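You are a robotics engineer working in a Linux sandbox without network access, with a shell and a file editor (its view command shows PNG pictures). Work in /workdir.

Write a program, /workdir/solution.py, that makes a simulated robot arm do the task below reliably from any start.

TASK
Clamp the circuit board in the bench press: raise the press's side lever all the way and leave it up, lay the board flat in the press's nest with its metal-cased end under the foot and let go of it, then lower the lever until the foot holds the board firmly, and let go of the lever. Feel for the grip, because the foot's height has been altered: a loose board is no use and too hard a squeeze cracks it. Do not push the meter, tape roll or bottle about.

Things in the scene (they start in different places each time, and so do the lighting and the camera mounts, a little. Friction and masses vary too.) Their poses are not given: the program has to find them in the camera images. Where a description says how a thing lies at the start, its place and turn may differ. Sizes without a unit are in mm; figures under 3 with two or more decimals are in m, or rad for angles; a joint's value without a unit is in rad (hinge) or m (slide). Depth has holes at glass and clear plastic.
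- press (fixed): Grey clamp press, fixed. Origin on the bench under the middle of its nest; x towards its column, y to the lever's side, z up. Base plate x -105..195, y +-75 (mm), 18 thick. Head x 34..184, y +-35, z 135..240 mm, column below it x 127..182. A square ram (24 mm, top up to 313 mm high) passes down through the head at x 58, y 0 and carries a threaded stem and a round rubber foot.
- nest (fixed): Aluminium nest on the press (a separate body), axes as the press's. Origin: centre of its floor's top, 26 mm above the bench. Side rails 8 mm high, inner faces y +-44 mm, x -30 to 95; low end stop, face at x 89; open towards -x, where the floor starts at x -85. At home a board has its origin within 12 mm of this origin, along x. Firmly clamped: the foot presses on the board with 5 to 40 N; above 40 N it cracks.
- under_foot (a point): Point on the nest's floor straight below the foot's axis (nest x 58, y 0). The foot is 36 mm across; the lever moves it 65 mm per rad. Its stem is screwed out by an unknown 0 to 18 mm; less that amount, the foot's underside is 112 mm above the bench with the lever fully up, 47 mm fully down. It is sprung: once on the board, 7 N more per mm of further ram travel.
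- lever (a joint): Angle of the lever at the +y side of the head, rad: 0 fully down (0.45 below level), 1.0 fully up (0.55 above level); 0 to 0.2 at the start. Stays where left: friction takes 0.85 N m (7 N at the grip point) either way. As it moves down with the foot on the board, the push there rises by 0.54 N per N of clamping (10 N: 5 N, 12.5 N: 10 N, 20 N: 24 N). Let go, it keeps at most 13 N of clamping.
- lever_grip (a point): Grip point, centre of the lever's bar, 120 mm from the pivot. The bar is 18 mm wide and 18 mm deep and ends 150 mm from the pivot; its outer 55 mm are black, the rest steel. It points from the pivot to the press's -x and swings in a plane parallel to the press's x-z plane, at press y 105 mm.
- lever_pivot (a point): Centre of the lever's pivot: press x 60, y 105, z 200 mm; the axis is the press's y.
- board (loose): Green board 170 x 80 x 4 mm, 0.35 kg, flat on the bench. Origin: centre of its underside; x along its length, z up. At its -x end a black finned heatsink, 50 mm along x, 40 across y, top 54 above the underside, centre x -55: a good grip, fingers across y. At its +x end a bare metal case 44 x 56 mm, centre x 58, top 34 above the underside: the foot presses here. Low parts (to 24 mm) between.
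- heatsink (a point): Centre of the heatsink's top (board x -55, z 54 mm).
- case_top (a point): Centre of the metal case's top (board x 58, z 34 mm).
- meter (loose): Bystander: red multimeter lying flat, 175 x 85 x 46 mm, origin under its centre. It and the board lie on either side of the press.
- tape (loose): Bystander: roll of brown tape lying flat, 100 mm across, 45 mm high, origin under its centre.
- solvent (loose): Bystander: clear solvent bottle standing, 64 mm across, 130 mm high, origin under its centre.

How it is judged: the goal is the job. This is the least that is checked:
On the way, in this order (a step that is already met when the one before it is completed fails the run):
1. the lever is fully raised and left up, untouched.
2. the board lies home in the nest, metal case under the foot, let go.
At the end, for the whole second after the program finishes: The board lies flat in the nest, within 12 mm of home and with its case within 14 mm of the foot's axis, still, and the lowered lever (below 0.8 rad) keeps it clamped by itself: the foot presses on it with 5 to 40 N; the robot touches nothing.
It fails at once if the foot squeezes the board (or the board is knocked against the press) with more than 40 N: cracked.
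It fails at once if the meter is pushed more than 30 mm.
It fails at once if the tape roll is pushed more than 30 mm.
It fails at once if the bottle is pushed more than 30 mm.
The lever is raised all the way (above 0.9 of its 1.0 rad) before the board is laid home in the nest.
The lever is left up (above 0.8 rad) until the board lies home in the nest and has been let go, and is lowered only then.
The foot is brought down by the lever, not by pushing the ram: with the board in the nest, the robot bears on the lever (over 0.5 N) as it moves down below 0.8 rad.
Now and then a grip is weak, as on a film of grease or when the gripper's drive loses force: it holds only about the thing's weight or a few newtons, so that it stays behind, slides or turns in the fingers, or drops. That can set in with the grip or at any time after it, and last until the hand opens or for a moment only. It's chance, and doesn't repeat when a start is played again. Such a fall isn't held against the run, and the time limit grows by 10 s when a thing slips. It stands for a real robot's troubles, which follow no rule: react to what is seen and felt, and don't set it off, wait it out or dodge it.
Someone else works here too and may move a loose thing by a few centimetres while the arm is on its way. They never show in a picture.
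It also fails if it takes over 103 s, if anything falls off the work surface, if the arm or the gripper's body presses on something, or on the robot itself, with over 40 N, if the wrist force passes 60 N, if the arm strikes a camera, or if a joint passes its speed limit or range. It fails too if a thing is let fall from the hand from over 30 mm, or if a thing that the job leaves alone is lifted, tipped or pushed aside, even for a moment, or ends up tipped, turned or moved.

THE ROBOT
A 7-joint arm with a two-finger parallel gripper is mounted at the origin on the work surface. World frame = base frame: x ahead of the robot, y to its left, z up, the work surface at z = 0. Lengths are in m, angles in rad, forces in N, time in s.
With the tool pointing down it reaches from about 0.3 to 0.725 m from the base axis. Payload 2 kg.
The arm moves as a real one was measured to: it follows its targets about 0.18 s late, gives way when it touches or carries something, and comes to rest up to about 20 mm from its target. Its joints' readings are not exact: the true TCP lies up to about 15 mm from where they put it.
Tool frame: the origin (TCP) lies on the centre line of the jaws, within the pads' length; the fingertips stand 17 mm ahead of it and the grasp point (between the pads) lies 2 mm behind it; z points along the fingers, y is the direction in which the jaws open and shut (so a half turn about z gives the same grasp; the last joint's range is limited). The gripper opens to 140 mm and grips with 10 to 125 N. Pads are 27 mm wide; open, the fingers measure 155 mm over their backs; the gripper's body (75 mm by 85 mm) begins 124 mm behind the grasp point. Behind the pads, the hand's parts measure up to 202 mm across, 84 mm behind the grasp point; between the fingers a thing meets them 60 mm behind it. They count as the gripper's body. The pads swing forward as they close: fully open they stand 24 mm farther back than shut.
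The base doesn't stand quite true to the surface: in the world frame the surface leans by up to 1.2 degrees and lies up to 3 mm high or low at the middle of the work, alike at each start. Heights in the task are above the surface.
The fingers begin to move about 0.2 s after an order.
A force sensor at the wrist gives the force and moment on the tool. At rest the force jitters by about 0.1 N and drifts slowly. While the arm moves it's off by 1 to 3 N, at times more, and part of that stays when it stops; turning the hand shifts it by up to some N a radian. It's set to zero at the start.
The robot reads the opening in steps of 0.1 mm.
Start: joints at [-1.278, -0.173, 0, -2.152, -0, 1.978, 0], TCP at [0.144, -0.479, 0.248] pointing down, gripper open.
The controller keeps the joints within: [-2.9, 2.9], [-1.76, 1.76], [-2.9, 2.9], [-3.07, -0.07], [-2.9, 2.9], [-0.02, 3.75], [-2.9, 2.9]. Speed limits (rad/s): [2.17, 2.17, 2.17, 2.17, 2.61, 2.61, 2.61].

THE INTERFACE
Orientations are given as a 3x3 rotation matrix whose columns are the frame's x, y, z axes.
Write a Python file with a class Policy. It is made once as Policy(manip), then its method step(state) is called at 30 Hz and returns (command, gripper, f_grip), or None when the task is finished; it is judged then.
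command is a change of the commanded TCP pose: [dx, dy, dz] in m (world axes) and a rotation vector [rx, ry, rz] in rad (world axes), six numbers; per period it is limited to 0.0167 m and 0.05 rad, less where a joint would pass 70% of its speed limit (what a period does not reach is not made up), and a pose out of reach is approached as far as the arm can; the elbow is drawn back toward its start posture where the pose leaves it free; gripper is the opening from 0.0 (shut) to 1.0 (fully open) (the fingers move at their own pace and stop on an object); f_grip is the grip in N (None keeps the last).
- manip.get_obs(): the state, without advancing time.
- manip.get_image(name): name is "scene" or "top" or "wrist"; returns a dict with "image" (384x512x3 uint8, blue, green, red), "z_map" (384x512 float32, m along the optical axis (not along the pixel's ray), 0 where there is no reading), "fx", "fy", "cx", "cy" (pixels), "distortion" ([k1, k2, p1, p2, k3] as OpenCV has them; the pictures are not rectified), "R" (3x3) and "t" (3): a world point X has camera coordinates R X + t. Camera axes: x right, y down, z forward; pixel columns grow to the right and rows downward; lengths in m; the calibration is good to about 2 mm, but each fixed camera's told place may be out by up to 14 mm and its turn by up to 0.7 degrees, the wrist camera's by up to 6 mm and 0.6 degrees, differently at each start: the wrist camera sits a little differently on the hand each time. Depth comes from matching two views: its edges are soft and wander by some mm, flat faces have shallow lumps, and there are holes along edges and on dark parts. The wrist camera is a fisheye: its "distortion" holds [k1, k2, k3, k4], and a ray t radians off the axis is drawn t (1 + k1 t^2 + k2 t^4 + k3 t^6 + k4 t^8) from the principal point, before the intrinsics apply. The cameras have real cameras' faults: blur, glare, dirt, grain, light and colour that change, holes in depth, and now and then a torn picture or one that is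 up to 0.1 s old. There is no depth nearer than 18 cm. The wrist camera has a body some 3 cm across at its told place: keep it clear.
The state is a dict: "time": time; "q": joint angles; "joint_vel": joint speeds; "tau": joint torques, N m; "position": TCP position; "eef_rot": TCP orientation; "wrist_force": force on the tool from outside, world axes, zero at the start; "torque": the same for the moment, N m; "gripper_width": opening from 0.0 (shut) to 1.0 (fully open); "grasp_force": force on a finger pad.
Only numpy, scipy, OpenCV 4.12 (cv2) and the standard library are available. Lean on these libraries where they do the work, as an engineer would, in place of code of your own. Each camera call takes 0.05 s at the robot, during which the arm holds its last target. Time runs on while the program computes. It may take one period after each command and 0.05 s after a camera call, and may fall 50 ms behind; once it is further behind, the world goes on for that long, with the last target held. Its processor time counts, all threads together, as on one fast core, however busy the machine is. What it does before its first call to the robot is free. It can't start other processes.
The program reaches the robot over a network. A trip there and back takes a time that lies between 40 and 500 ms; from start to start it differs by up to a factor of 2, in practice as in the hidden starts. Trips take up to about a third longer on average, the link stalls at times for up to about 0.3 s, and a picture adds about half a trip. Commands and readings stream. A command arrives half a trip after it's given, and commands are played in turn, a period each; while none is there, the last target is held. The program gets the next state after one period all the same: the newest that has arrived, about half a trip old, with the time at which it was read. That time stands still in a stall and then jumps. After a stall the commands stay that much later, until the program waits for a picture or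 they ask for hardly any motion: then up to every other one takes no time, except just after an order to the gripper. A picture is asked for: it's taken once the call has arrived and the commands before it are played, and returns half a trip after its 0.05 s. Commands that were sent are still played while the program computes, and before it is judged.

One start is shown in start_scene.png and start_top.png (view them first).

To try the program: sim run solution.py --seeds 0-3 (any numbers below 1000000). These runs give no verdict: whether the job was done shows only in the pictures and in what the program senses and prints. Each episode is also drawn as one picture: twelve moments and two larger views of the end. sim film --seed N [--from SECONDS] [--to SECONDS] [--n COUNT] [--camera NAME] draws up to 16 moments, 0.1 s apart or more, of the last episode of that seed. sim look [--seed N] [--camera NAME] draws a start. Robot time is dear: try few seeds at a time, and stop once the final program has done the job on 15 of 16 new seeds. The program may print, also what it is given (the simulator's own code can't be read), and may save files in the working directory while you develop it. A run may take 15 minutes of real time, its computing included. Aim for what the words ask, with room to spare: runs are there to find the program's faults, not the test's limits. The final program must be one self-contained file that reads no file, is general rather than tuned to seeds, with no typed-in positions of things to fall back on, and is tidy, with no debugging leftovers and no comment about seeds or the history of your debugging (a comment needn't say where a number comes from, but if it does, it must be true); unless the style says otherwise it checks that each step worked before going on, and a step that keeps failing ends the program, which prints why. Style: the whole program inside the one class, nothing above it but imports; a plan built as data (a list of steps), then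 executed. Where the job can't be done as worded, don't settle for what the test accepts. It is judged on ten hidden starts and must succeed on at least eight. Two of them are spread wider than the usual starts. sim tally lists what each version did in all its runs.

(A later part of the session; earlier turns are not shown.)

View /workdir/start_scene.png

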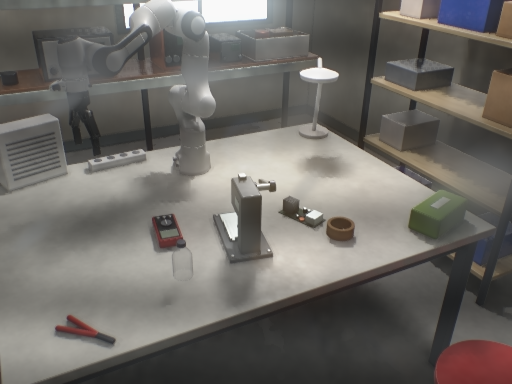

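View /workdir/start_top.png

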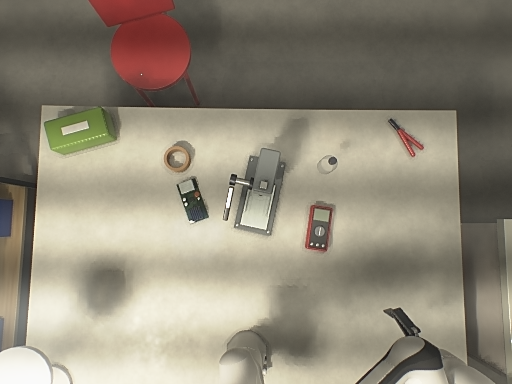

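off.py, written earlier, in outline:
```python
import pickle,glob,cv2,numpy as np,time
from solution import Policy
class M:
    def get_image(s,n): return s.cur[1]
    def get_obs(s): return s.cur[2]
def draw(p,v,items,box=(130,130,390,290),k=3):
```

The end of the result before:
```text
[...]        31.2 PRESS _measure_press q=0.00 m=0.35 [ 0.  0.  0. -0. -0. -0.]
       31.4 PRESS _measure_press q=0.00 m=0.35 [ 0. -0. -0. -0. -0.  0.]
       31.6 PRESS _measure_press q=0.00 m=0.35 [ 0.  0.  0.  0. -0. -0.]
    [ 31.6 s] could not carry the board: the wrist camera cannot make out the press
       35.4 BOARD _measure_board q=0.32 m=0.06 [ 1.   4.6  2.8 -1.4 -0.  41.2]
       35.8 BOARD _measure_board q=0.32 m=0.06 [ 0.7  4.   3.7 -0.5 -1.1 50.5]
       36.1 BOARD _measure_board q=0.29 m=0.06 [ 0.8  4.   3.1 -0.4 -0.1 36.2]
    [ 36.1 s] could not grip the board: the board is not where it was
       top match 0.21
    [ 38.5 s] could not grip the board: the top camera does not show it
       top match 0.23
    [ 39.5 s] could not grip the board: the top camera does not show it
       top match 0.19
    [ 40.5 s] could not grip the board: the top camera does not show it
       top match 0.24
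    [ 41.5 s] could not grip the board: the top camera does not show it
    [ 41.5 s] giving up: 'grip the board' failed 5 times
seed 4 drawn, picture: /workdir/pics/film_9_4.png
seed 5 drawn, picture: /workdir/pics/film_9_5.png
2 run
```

```bash
cd /workdir; cat > fits.py <<'E'
import sys
from off import *
log,fits,msgs,tops=pickle.load(open(sys.argv[1],'rb')); p=Policy(M())
t0,t1=(float(a) for a in sys.argv[2:4]) if len(sys.argv)>2 else (0,200)
ims={}
for t,n,v,g,d,c,T,q in fits:
    if t0<=t<=t1: ims.setdefault(t,[v,[],''])[1].append((getattr(p,n),T,c,(0,0,255) if n=='PRESS' else (0,255,255))); ims[t][2]+=f' {q:.2f}'
out=[]
for t,(v,it,s) in ims.items():
    I=draw(p,v,it,(185,150,350,275),3); cv2.putText(I,f'{t:.1f}{s}',(5,20),0,.7,(255,0,0),2); out.append(I)
out=out[:16]; out+=[0*out[0]]*(-len(out)%4)
cv2.imwrite('m0.png',np.vstack([np.hstack(out[i:i+4]) for i in range(0,len(out),4)]))
E
cat > tr.py <<'E'
import sys
from off import *
log,fits,msgs,tops=pickle.load(open(sys.argv[1],'rb')); p=Policy(M())
t0,t1=(float(a) for a in sys.argv[2:4]); k=int(sys.argv[4]) if len(sys.argv)>4 else 3
for l in [l for l in log if t0<=l['time']<=t1][::k]:
    p.state=l; F=l['lf'] if l['lf'] is not None and 'lever' in l['where'][0] else l['press']
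    o=p._offset(p._tool()@p.DOWN,F)*1e3
    print(f"{l['time']:.2f} {l['where'][-1][1:9]:9}",o[:3],o[3:].round(),'e',(p._offset(l['goal']@p.DOWN,F)*1e3-o)[:3],'F',l['wrist_force']@F[:3,:3],'M',(l['torque']@F[:3,:3]*100).round(),f"w{l['gripper_width']*140:.1f} g{l['grasp_force']:.0f}")
E
python3 fits.py data/d_13719966.pkl 0 50; python3 tr.py data/d_13719964.pkl 7 19 4
```

View /workdir/m0.png

View /workdir/pics/film_9_4.png

```text
7.03 wait      [-57.3 105.7 159.2] [ 8. 17.  6.] e [ 2.1 -0.7 -0.5] F [ 0.2 -0.5 -1.1] M [-12.  -4.   2.] w63.0 g0
7.16 jaws      [-57.3 105.7 157.7] [ 8. 18.  6.] e [ 2.  -0.7  0.9] F [-0.2 -0.7  0.4] M [-13.  -5.   1.] w63.0 g0
7.28 jaws      [-57.1 105.9 157.8] [ 8. 18.  7.] e [ 1.8 -0.9  0.8] F [-0.2 -0.8 -0. ] M [-13.  -6.   2.] w63.0 g0
7.42 jaws      [-57.1 106.  157.9] [ 8. 18.  7.] e [ 1.8 -1.   0.8] F [-0.1 -0.8 -0.2] M [-11.  -6.   2.] w49.0 g0
7.56 jaws      [-57.  106.1 157.9] [ 8. 17.  8.] e [ 1.7 -1.1  0.7] F [ 0.   4.2 -2.8] M [118.  23.  -2.] w17.1 g29
7.69 jaws      [-57.  106.2 158. ] [ 7. 17. 10.] e [ 1.7 -1.2  0.7] F [-0.4 -0.1 -0.2] M [-3.  4. -9.] w17.1 g29
7.83 jaws      [-57.  106.3 158. ] [ 7. 17. 10.] e [ 1.7 -1.3  0.7] F [-0.1 -0.1 -1.4] M [-7. -8. -8.] w17.1 g29
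7.95 jaws      [-57.  106.3 158. ] [ 7. 17. 10.] e [ 1.7 -1.3  0.6] F [ 0.2 -0.1 -1.9] M [ -9. -19.  -6.] w17.1 g29
8.08 raise_le  [-57.  106.3 158. ] [ 7. 17. 10.] e [ 1.3 -1.3  2.2] F [ 0.4 -0.2 -2.1] M [ -9. -24.  -7.] w17.1 g29
8.22 raise_le  [-57.  106.3 158. ] [ 8. 17. 10.] e [ 0.  -1.3  7.1] F [ 0.4 -0.1 -2.1] M [-10. -25.  -8.] w17.1 g29
8.36 raise_le  [-57.  106.3 158. ] [ 8. 17. 10.] e [-1.6 -1.3 15.9] F [ 0.6 -0.1 -2.6] M [-12. -33.  -8.] w17.1 g29
8.49 raise_le  [-57.  106.3 158.1] [ 8. 17. 10.] e [-2.7 -1.3 25.4] F [ 0.9 -0.2 -3.4] M [-17. -41.  -8.] w17.1 g29
8.62 raise_le  [-57.  106.3 158.2] [ 8. 17. 10.] e [-3.  -1.3 34.9] F [ 2.2  0.  -8.5] M [-14. -88. -10.] w17.1 g28
8.76 raise_le  [-56.9 106.4 158.7] [ 8. 16. 10.] e [-2.6 -1.4 44. ] F [  1.9  -0.3 -11.4] M [-23. -55. -12.] w17.1 g28
8.89 wait      [-57.2 106.3 160.1] [ 8. 17. 10.] e [0. 0. 0.] F [  3.2   0.4 -14. ] M [ -4. -77. -16.] w17.1 g28
9.03 wait      [-58.2 106.2 164.8] [ 6. 23. 10.] e [ 1.   0.1 -4.7] F [  1.6   0.7 -14.2] M [  7. -43. -19.] w17.1 g27
9.16 jaws      [-59.2 106.  168.5] [ 5. 27. 10.] e [ 2.   0.3 -8.4] F [0.6 0.7 1. ] M [  2.  25. -21.] w17.1 g29
9.28 jaws      [-59.1 106.  167.6] [ 5. 27. 10.] e [ 1.9  0.3 -7.5] F [-1.2  0.4  4.6] M [ -2.  40. -17.] w17.2 g29
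9.43 jaws      [-59.1 106.  167.2] [ 6. 27. 10.] e [ 1.9  0.3 -7.1] F [0.  0.2 0.5] M [ 3. -8. -2.] w23.1 g0
9.56 jaws      [-58.8 105.6 164.2] [ 6. 28.  9.] e [ 1.6  0.7 -4.1] F [ 0.1 -0.5  0.2] M [-9. -6.  1.] w56.2 g0
9.68 move      [-58.7 105.3 162.3] [ 6. 29.  8.] e [2.2 0.8 7.6] F [ 0.3 -0.4  0.3] M [ -8. -11.  -1.] w63.0 g0
9.82 move      [-58.7 105.3 161.8] [ 6. 30.  8.] e [ 3.9  0.  32.9] F [ 0.2 -0.2  0.4] M [ -6. -12.  -0.] w63.0 g0
9.96 move      [-57.8 105.6 162.8] [ 7. 28.  8.] e [ 5.4 -1.2 65.1] F [-0.6 -0.3 -1.2] M [-12.  -1.   1.] w77.0 g0
10.09 move      [-52.7 106.8 174.6] [10. 17.  8.] e [ 2.8 -3.5 88.2] F [-0.  -0.2 -1. ] M [-11.  -6.  -1.] w110.4 g0
10.22 move      [-49.4 106.9 203. ] [ 9. 15.  8.] e [ 1.6 -4.4 89.6] F [ 0.6 -0.4 -1.7] M [-9. -7.  1.] w139.5 g0
10.35 move      [-46.8 106.2 238.9] [7. 9. 9.] e [ 0.3 -4.3 71.8] F [-0.4  0.2  0.4] M [-9. -7.  1.] w140.0 g0
10.49 wait      [-45.1 105.2 278.1] [ 5. -0. 10.] e [-1.2 -3.3 35.2] F [-0.2  0.2  0.9] M [-8. -2.  1.] w140.0 g0
10.62 wait      [-43.8 104.6 303.8] [ 5. -8. 10.] e [-2.5 -2.8  9.5] F [ 0.  -0.1  1.3] M [-9.  1.  1.] w140.0 g0
10.75 wait      [-42.4 104.7 312.8] [  6. -13.  10.] e [-4.  -2.8  0.5] F [ 0.3 -0.3  1.2] M [-9. -3.  2.] w140.0 g0
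11.08 move      [-44.1 105.8 311.4] [ 4. -9. 12.] e [-4.  -2.4 -0.7] F [ 0.3 -0.3  0.2] M [-7. -1.  0.] w140.0 g0
11.22 move      [-44.1 105.8 311.2] [ 4. -9. 12.] e [ -5.7  -2.1 -16.9] F [ 0.2 -0.5 -0. ] M [-10.  -0.   1.] w140.0 g0
11.36 move      [-44.1 105.9 310.6] [ 4. -8. 12.] e [ -8.2  -1.7 -41.7] F [ 0.6 -0.3  0.3] M [ -8. -10.   0.] w139.1 g0
11.49 move      [-47.4 105.1 303.1] [ 1.  4. 12.] e [ -7.6  -0.5 -60.4] F [-0.4 -0.1  1. ] M [-9.  0.  1.] w107.3 g0
11.62 move      [-48.9 105.  283.5] [ 0.  8. 13.] e [ -8.1  -0.1 -60.1] F [ 0.6 -0.1  1.5] M [-6. -6.  1.] w73.9 g0
11.75 move      [-50.6 105.  257.5] [-0.  9. 14.] e [ -7.   -0.  -39.8] F [-0.4 -0.8 -1.1] M [-9. -4.  3.] w63.0 g0
11.89 move      [-54.2 104.7 230.3] [-1. 13. 15.] e [ -3.4   0.3 -20.7] F [ 0.3 -0.9 -0.6] M [-6. -4.  1.] w63.0 g0
12.03 move      [-57.4 104.  216.7] [-2. 18. 15.] e [ -0.2   1.  -21.5] F [-0.1 -0.4 -0.5] M [-8. -4.  2.] w63.0 g0
12.15 move      [-57.6 103.9 212.2] [-1. 16. 15.] e [ -0.    1.1 -32.2] F [ 0.2 -0.5  0.8] M [-8. -6.  3.] w63.0 g0
12.29 move      [-57.1 104.  203.6] [ 0.  9. 15.] e [ -0.5   1.  -34. ] F [-0.2 -0.2  0.9] M [-9. -2.  3.] w63.0 g0
12.42 wait      [-57.6 103.9 190.5] [ 1.  8. 15.] e [ -0.    1.1 -22.3] F [ 0.4 -0.5  0.9] M [-7. -3.  0.] w63.0 g0
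12.56 wait      [-58.5 103.8 175.2] [ 1. 11. 15.] e [ 0.9  1.2 -7. ] F [-0.5 -0.5 -1. ] M [-7. -3.  2.] w63.0 g0
12.69 jaws      [-59.1 103.7 167.9] [ 0. 16. 15.] e [1.5 1.3 0.3] F [ 0.1 -0.5 -0.8] M [-8. -5.  1.] w63.0 g0
12.82 jaws      [-58.9 103.7 167.2] [ 0. 16. 15.] e [1.3 1.3 1. ] F [-0.  -0.3  0.1] M [-5. -6.  2.] w63.0 g0
12.96 jaws      [-58.8 103.8 167.2] [ 0. 16. 15.] e [1.1 1.2 0.9] F [ 0.  -0.4  0.1] M [-7. -7.  1.] w63.0 g0
13.08 jaws      [-58.7 103.9 167.2] [ 0. 16. 15.] e [1.1 1.1 0.9] F [ 0.1 -0.3  0.1] M [-6. -6.  2.] w42.8 g0
13.22 jaws      [-58.7 107.8 167.4] [ 5. 14. 13.] e [ 1.1 -2.8  0.7] F [-1.  -0.5  2. ] M [-37.  40. -29.] w17.2 g29
13.36 jaws      [-58.7 107.7 167.4] [ 4. 13. 10.] e [ 1.1 -2.7  0.7] F [-1.   0.3  2. ] M [ 13.  46. -12.] w17.2 g29
13.49 jaws      [-58.7 107.7 167.4] [ 4. 13. 10.] e [ 1.1 -2.7  0.7] F [-1.2  0.5  2. ] M [ 23.  51. -11.] w17.2 g29
13.62 jaws      [-58.7 107.7 167.4] [ 4. 13. 10.] e [ 1.1 -2.7  0.7] F [-1.2  0.4  2. ] M [ 23.  51. -10.] w17.2 g29
13.76 raise_le  [-58.7 107.7 167.4] [ 4. 13. 10.] e [ 0.8 -2.7  2.3] F [-1.1  0.5  1.9] M [ 22.  50. -10.] w17.2 g29
13.89 raise_le  [-58.7 107.7 167.4] [ 4. 13. 10.] e [-0.1 -2.7  7.3] F [-1.2  0.5  1.8] M [ 22.  49. -10.] w17.2 g29
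14.03 raise_le  [-58.7 107.7 167.5] [ 4. 13. 10.] e [-1.  -2.7 16.2] F [-0.8  0.5  0.8] M [ 21.  41. -11.] w17.2 g29
14.15 raise_le  [-58.6 107.7 167.6] [ 4. 13. 10.] e [-1.4 -2.7 25.7] F [ 0.   0.5 -2.5] M [ 24.   8. -11.] w17.2 g29
14.28 raise_le  [-58.6 107.8 167.7] [ 4. 13. 10.] e [-0.9 -2.8 35.1] F [ 1.2  0.7 -7. ] M [ 31. -32. -11.] w17.1 g28
14.43 raise_le  [-58.5 107.8 167.9] [ 5. 13. 10.] e [ 0.2 -2.8 44.5] F [  1.5   0.8 -11.1] M [ 30. -44. -12.] w17.1 g28
14.56 raise_le  [-58.8 107.7 169.8] [ 4. 16. 10.] e [ 2.5 -2.7 51.9] F [  2.3   1.4 -13.9] M [ 54. -48. -16.] w17.1 g27
14.69 raise_le  [-59.4 107.6 174.7] [ 2. 23. 10.] e [ 5.9 -2.6 56.2] F [  1.1   1.  -14. ] M [ 49. -11. -16.] w17.1 g27
14.82 raise_le  [-60.  107.4 182.4] [-0. 31. 10.] e [ 9.8 -2.4 57. ] F [ -0.3   1.1 -13.7] M [ 54.  21. -18.] w17.1 g27
14.96 raise_le  [-60.1 107.2 191.6] [-2. 36. 10.] e [12.8 -2.2 54.1] F [ -1.2   1.3 -13.5] M [ 52.  49. -15.] w17.1 g27
15.08 raise_le  [-59.5 107.  200.3] [-2. 40. 10.] e [14.6 -2.  50. ] F [ -1.9   1.7 -13.6] M [ 46.  69. -14.] w17.1 g27
15.22 raise_le  [-58.3 106.8 208.6] [-3. 43.  9.] e [15.4 -1.8 45. ] F [ -3.3   0.6 -12.7] M [42. 89. -7.] w17.1 g27
15.26 raise_le  [-58.  106.8 210.3] [-3. 44.  8.] e [15.9 -1.8 44.7] F [ -3.1   1.1 -13. ] M [42. 88. -7.] w17.1 g27
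15.49 raise_le  [-56.2 106.6 218.6] [-3. 44.  7.] e [15.5 -1.6 38.8] F [ -3.4   0.5 -12.4] M [ 30. 101.   2.] w17.1 g27
15.62 raise_le  [-55.7 106.6 220.4] [-3. 44.  7.] e [16.5 -1.6 39.5] F [ -3.    0.9 -13.1] M [31. 97.  3.] w17.1 g26
15.75 raise_le  [-55.2 106.6 222.2] [-3. 44.  7.] e [17.5 -1.6 40.2] F [ -3.1   0.6 -13. ] M [29. 95.  5.] w17.1 g26
15.89 raise_le  [-54.4 106.5 224.8] [-3. 43.  6.] e [18.2 -1.5 40. ] F [ -3.2   0.5 -12.8] M [29. 97.  5.] w17.1 g26
16.02 raise_le  [-53.4 106.5 227.7] [-2. 43.  6.] e [18.8 -1.5 39.6] F [ -3.    0.4 -12.8] M [24. 94.  9.] w17.1 g26
16.15 raise_le  [-52.3 106.4 230.8] [-2. 41.  5.] e [19.2 -1.4 38.9] F [ -2.7   0.  -12.7] M [20. 89. 12.] w17.1 g26
16.28 raise_le  [-51.1 106.4 233.9] [-1. 40.  4.] e [19.5 -1.4 38.2] F [ -2.4   0.5 -13. ] M [19. 85. 12.] w17.1 g26
16.41 raise_le  [-50.  106.3 236.6] [-1. 39.  4.] e [19.9 -1.3 38.1] F [ -2.7   0.1 -12.8] M [13. 88. 17.] w17.1 g26
16.56 raise_le  [-48.8 106.2 239.3] [-1. 40.  3.] e [20.2 -1.2 37.8] F [ -2.5   0.1 -13.1] M [10. 93. 19.] w17.1 g26
16.68 raise_le  [-47.8 106.2 241.4] [-1. 41.  2.] e [20.7 -1.2 38.1] F [ -3.    0.3 -12.5] M [11. 98. 22.] w17.1 g26
16.82 raise_le  [-46.6 106.1 243.8] [-2. 43.  2.] e [21.  -1.1 38.2] F [ -3.8  -0.5 -12.5] M [  3. 107.  30.] w17.1 g26
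16.96 raise_le  [-45.4 106.1 246. ] [-2. 44.  1.] e [21.4 -1.1 38.4] F [ -3.3  -0.1 -12.8] M [  1. 105.  29.] w17.1 g26
17.09 wait      [-44.2 106.  248.2] [-2. 45.  0.] e [-0.4  0.  -0.7] F [ -3.4  -0.3 -12.9] M [ -4. 108.  34.] w17.1 g27
17.23 wait      [-43.  106.  250.4] [-2. 46. -0.] e [-1.6  0.1 -2.8] F [ -3.2  -0.2 -13.4] M [ -4. 107.  33.] w17.1 g27
17.36 jaws      [-42.3 105.9 251.6] [-2. 48. -0.] e [-2.3  0.1 -4. ] F [-3.4 -0.3 -2.3] M [ -5. 141.  34.] w17.1 g28
17.49 jaws      [-42.8 105.9 251.1] [-3. 49. -0.] e [-1.8  0.1 -3.5] F [-0.7 -1.1  2. ] M [-18.  37.  36.] w17.2 g28
17.62 jaws      [-43.2 105.8 250.5] [-3. 50. -0.] e [-1.4  0.2 -3. ] F [-0.3 -0.6 -0.2] M [-13.  -9.   2.] w29.1 g0
17.76 move      [-44.  105.6 249.5] [-4. 52. -0.] e [-0.6  0.4 -1.3] F [ 0.  -0.4 -0.5] M [ -8. -14.   1.] w61.5 g0
17.89 move      [-44.2 105.6 249.4] [-4. 53. -0.] e [-1.1 -0.1 11.9] F [-0.  -0.5 -0.3] M [ -7. -15.  -0.] w63.0 g0
18.02 move      [-44.2 105.6 249.4] [-4. 53. -0.] e [-2.2 -0.9 33.8] F [ 0.1 -0.4 -0.3] M [-10. -14.   0.] w63.0 g0
18.16 move      [-43.6 105.8 251. ] [-3. 50. -0.] e [-3.8 -2.  52.9] F [-0.4 -0.8 -0.7] M [-11.  -7.   1.] w83.3 g0
18.29 move      [-40.1 107.  263.3] [ 1. 31.  2.] e [-7.7 -3.6 49.8] F [-0.1 -0.3 -1.2] M [ -6. -13.  -0.] w116.6 g0
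18.43 wait      [-39.9 107.1 285.5] [ 2. 14.  5.] e [-8.  -3.6 27.6] F [ 0.6 -0.5  0.5] M [-9. -8.  1.] w139.9 g0
18.56 wait      [-41.1 106.9 305.3] [ 4. -2.  7.] e [-6.7 -3.4  7.8] F [ 0.4 -0.2  1.1] M [-8.  1.  1.] w140.0 g0
18.68 wait      [-42.2 106.6 312.2] [ 5. -9.  7.] e [-5.6 -3.1  0.8] F [-0.6 -0.6  0.8] M [-11.   5.   3.] w140.0 g0
```

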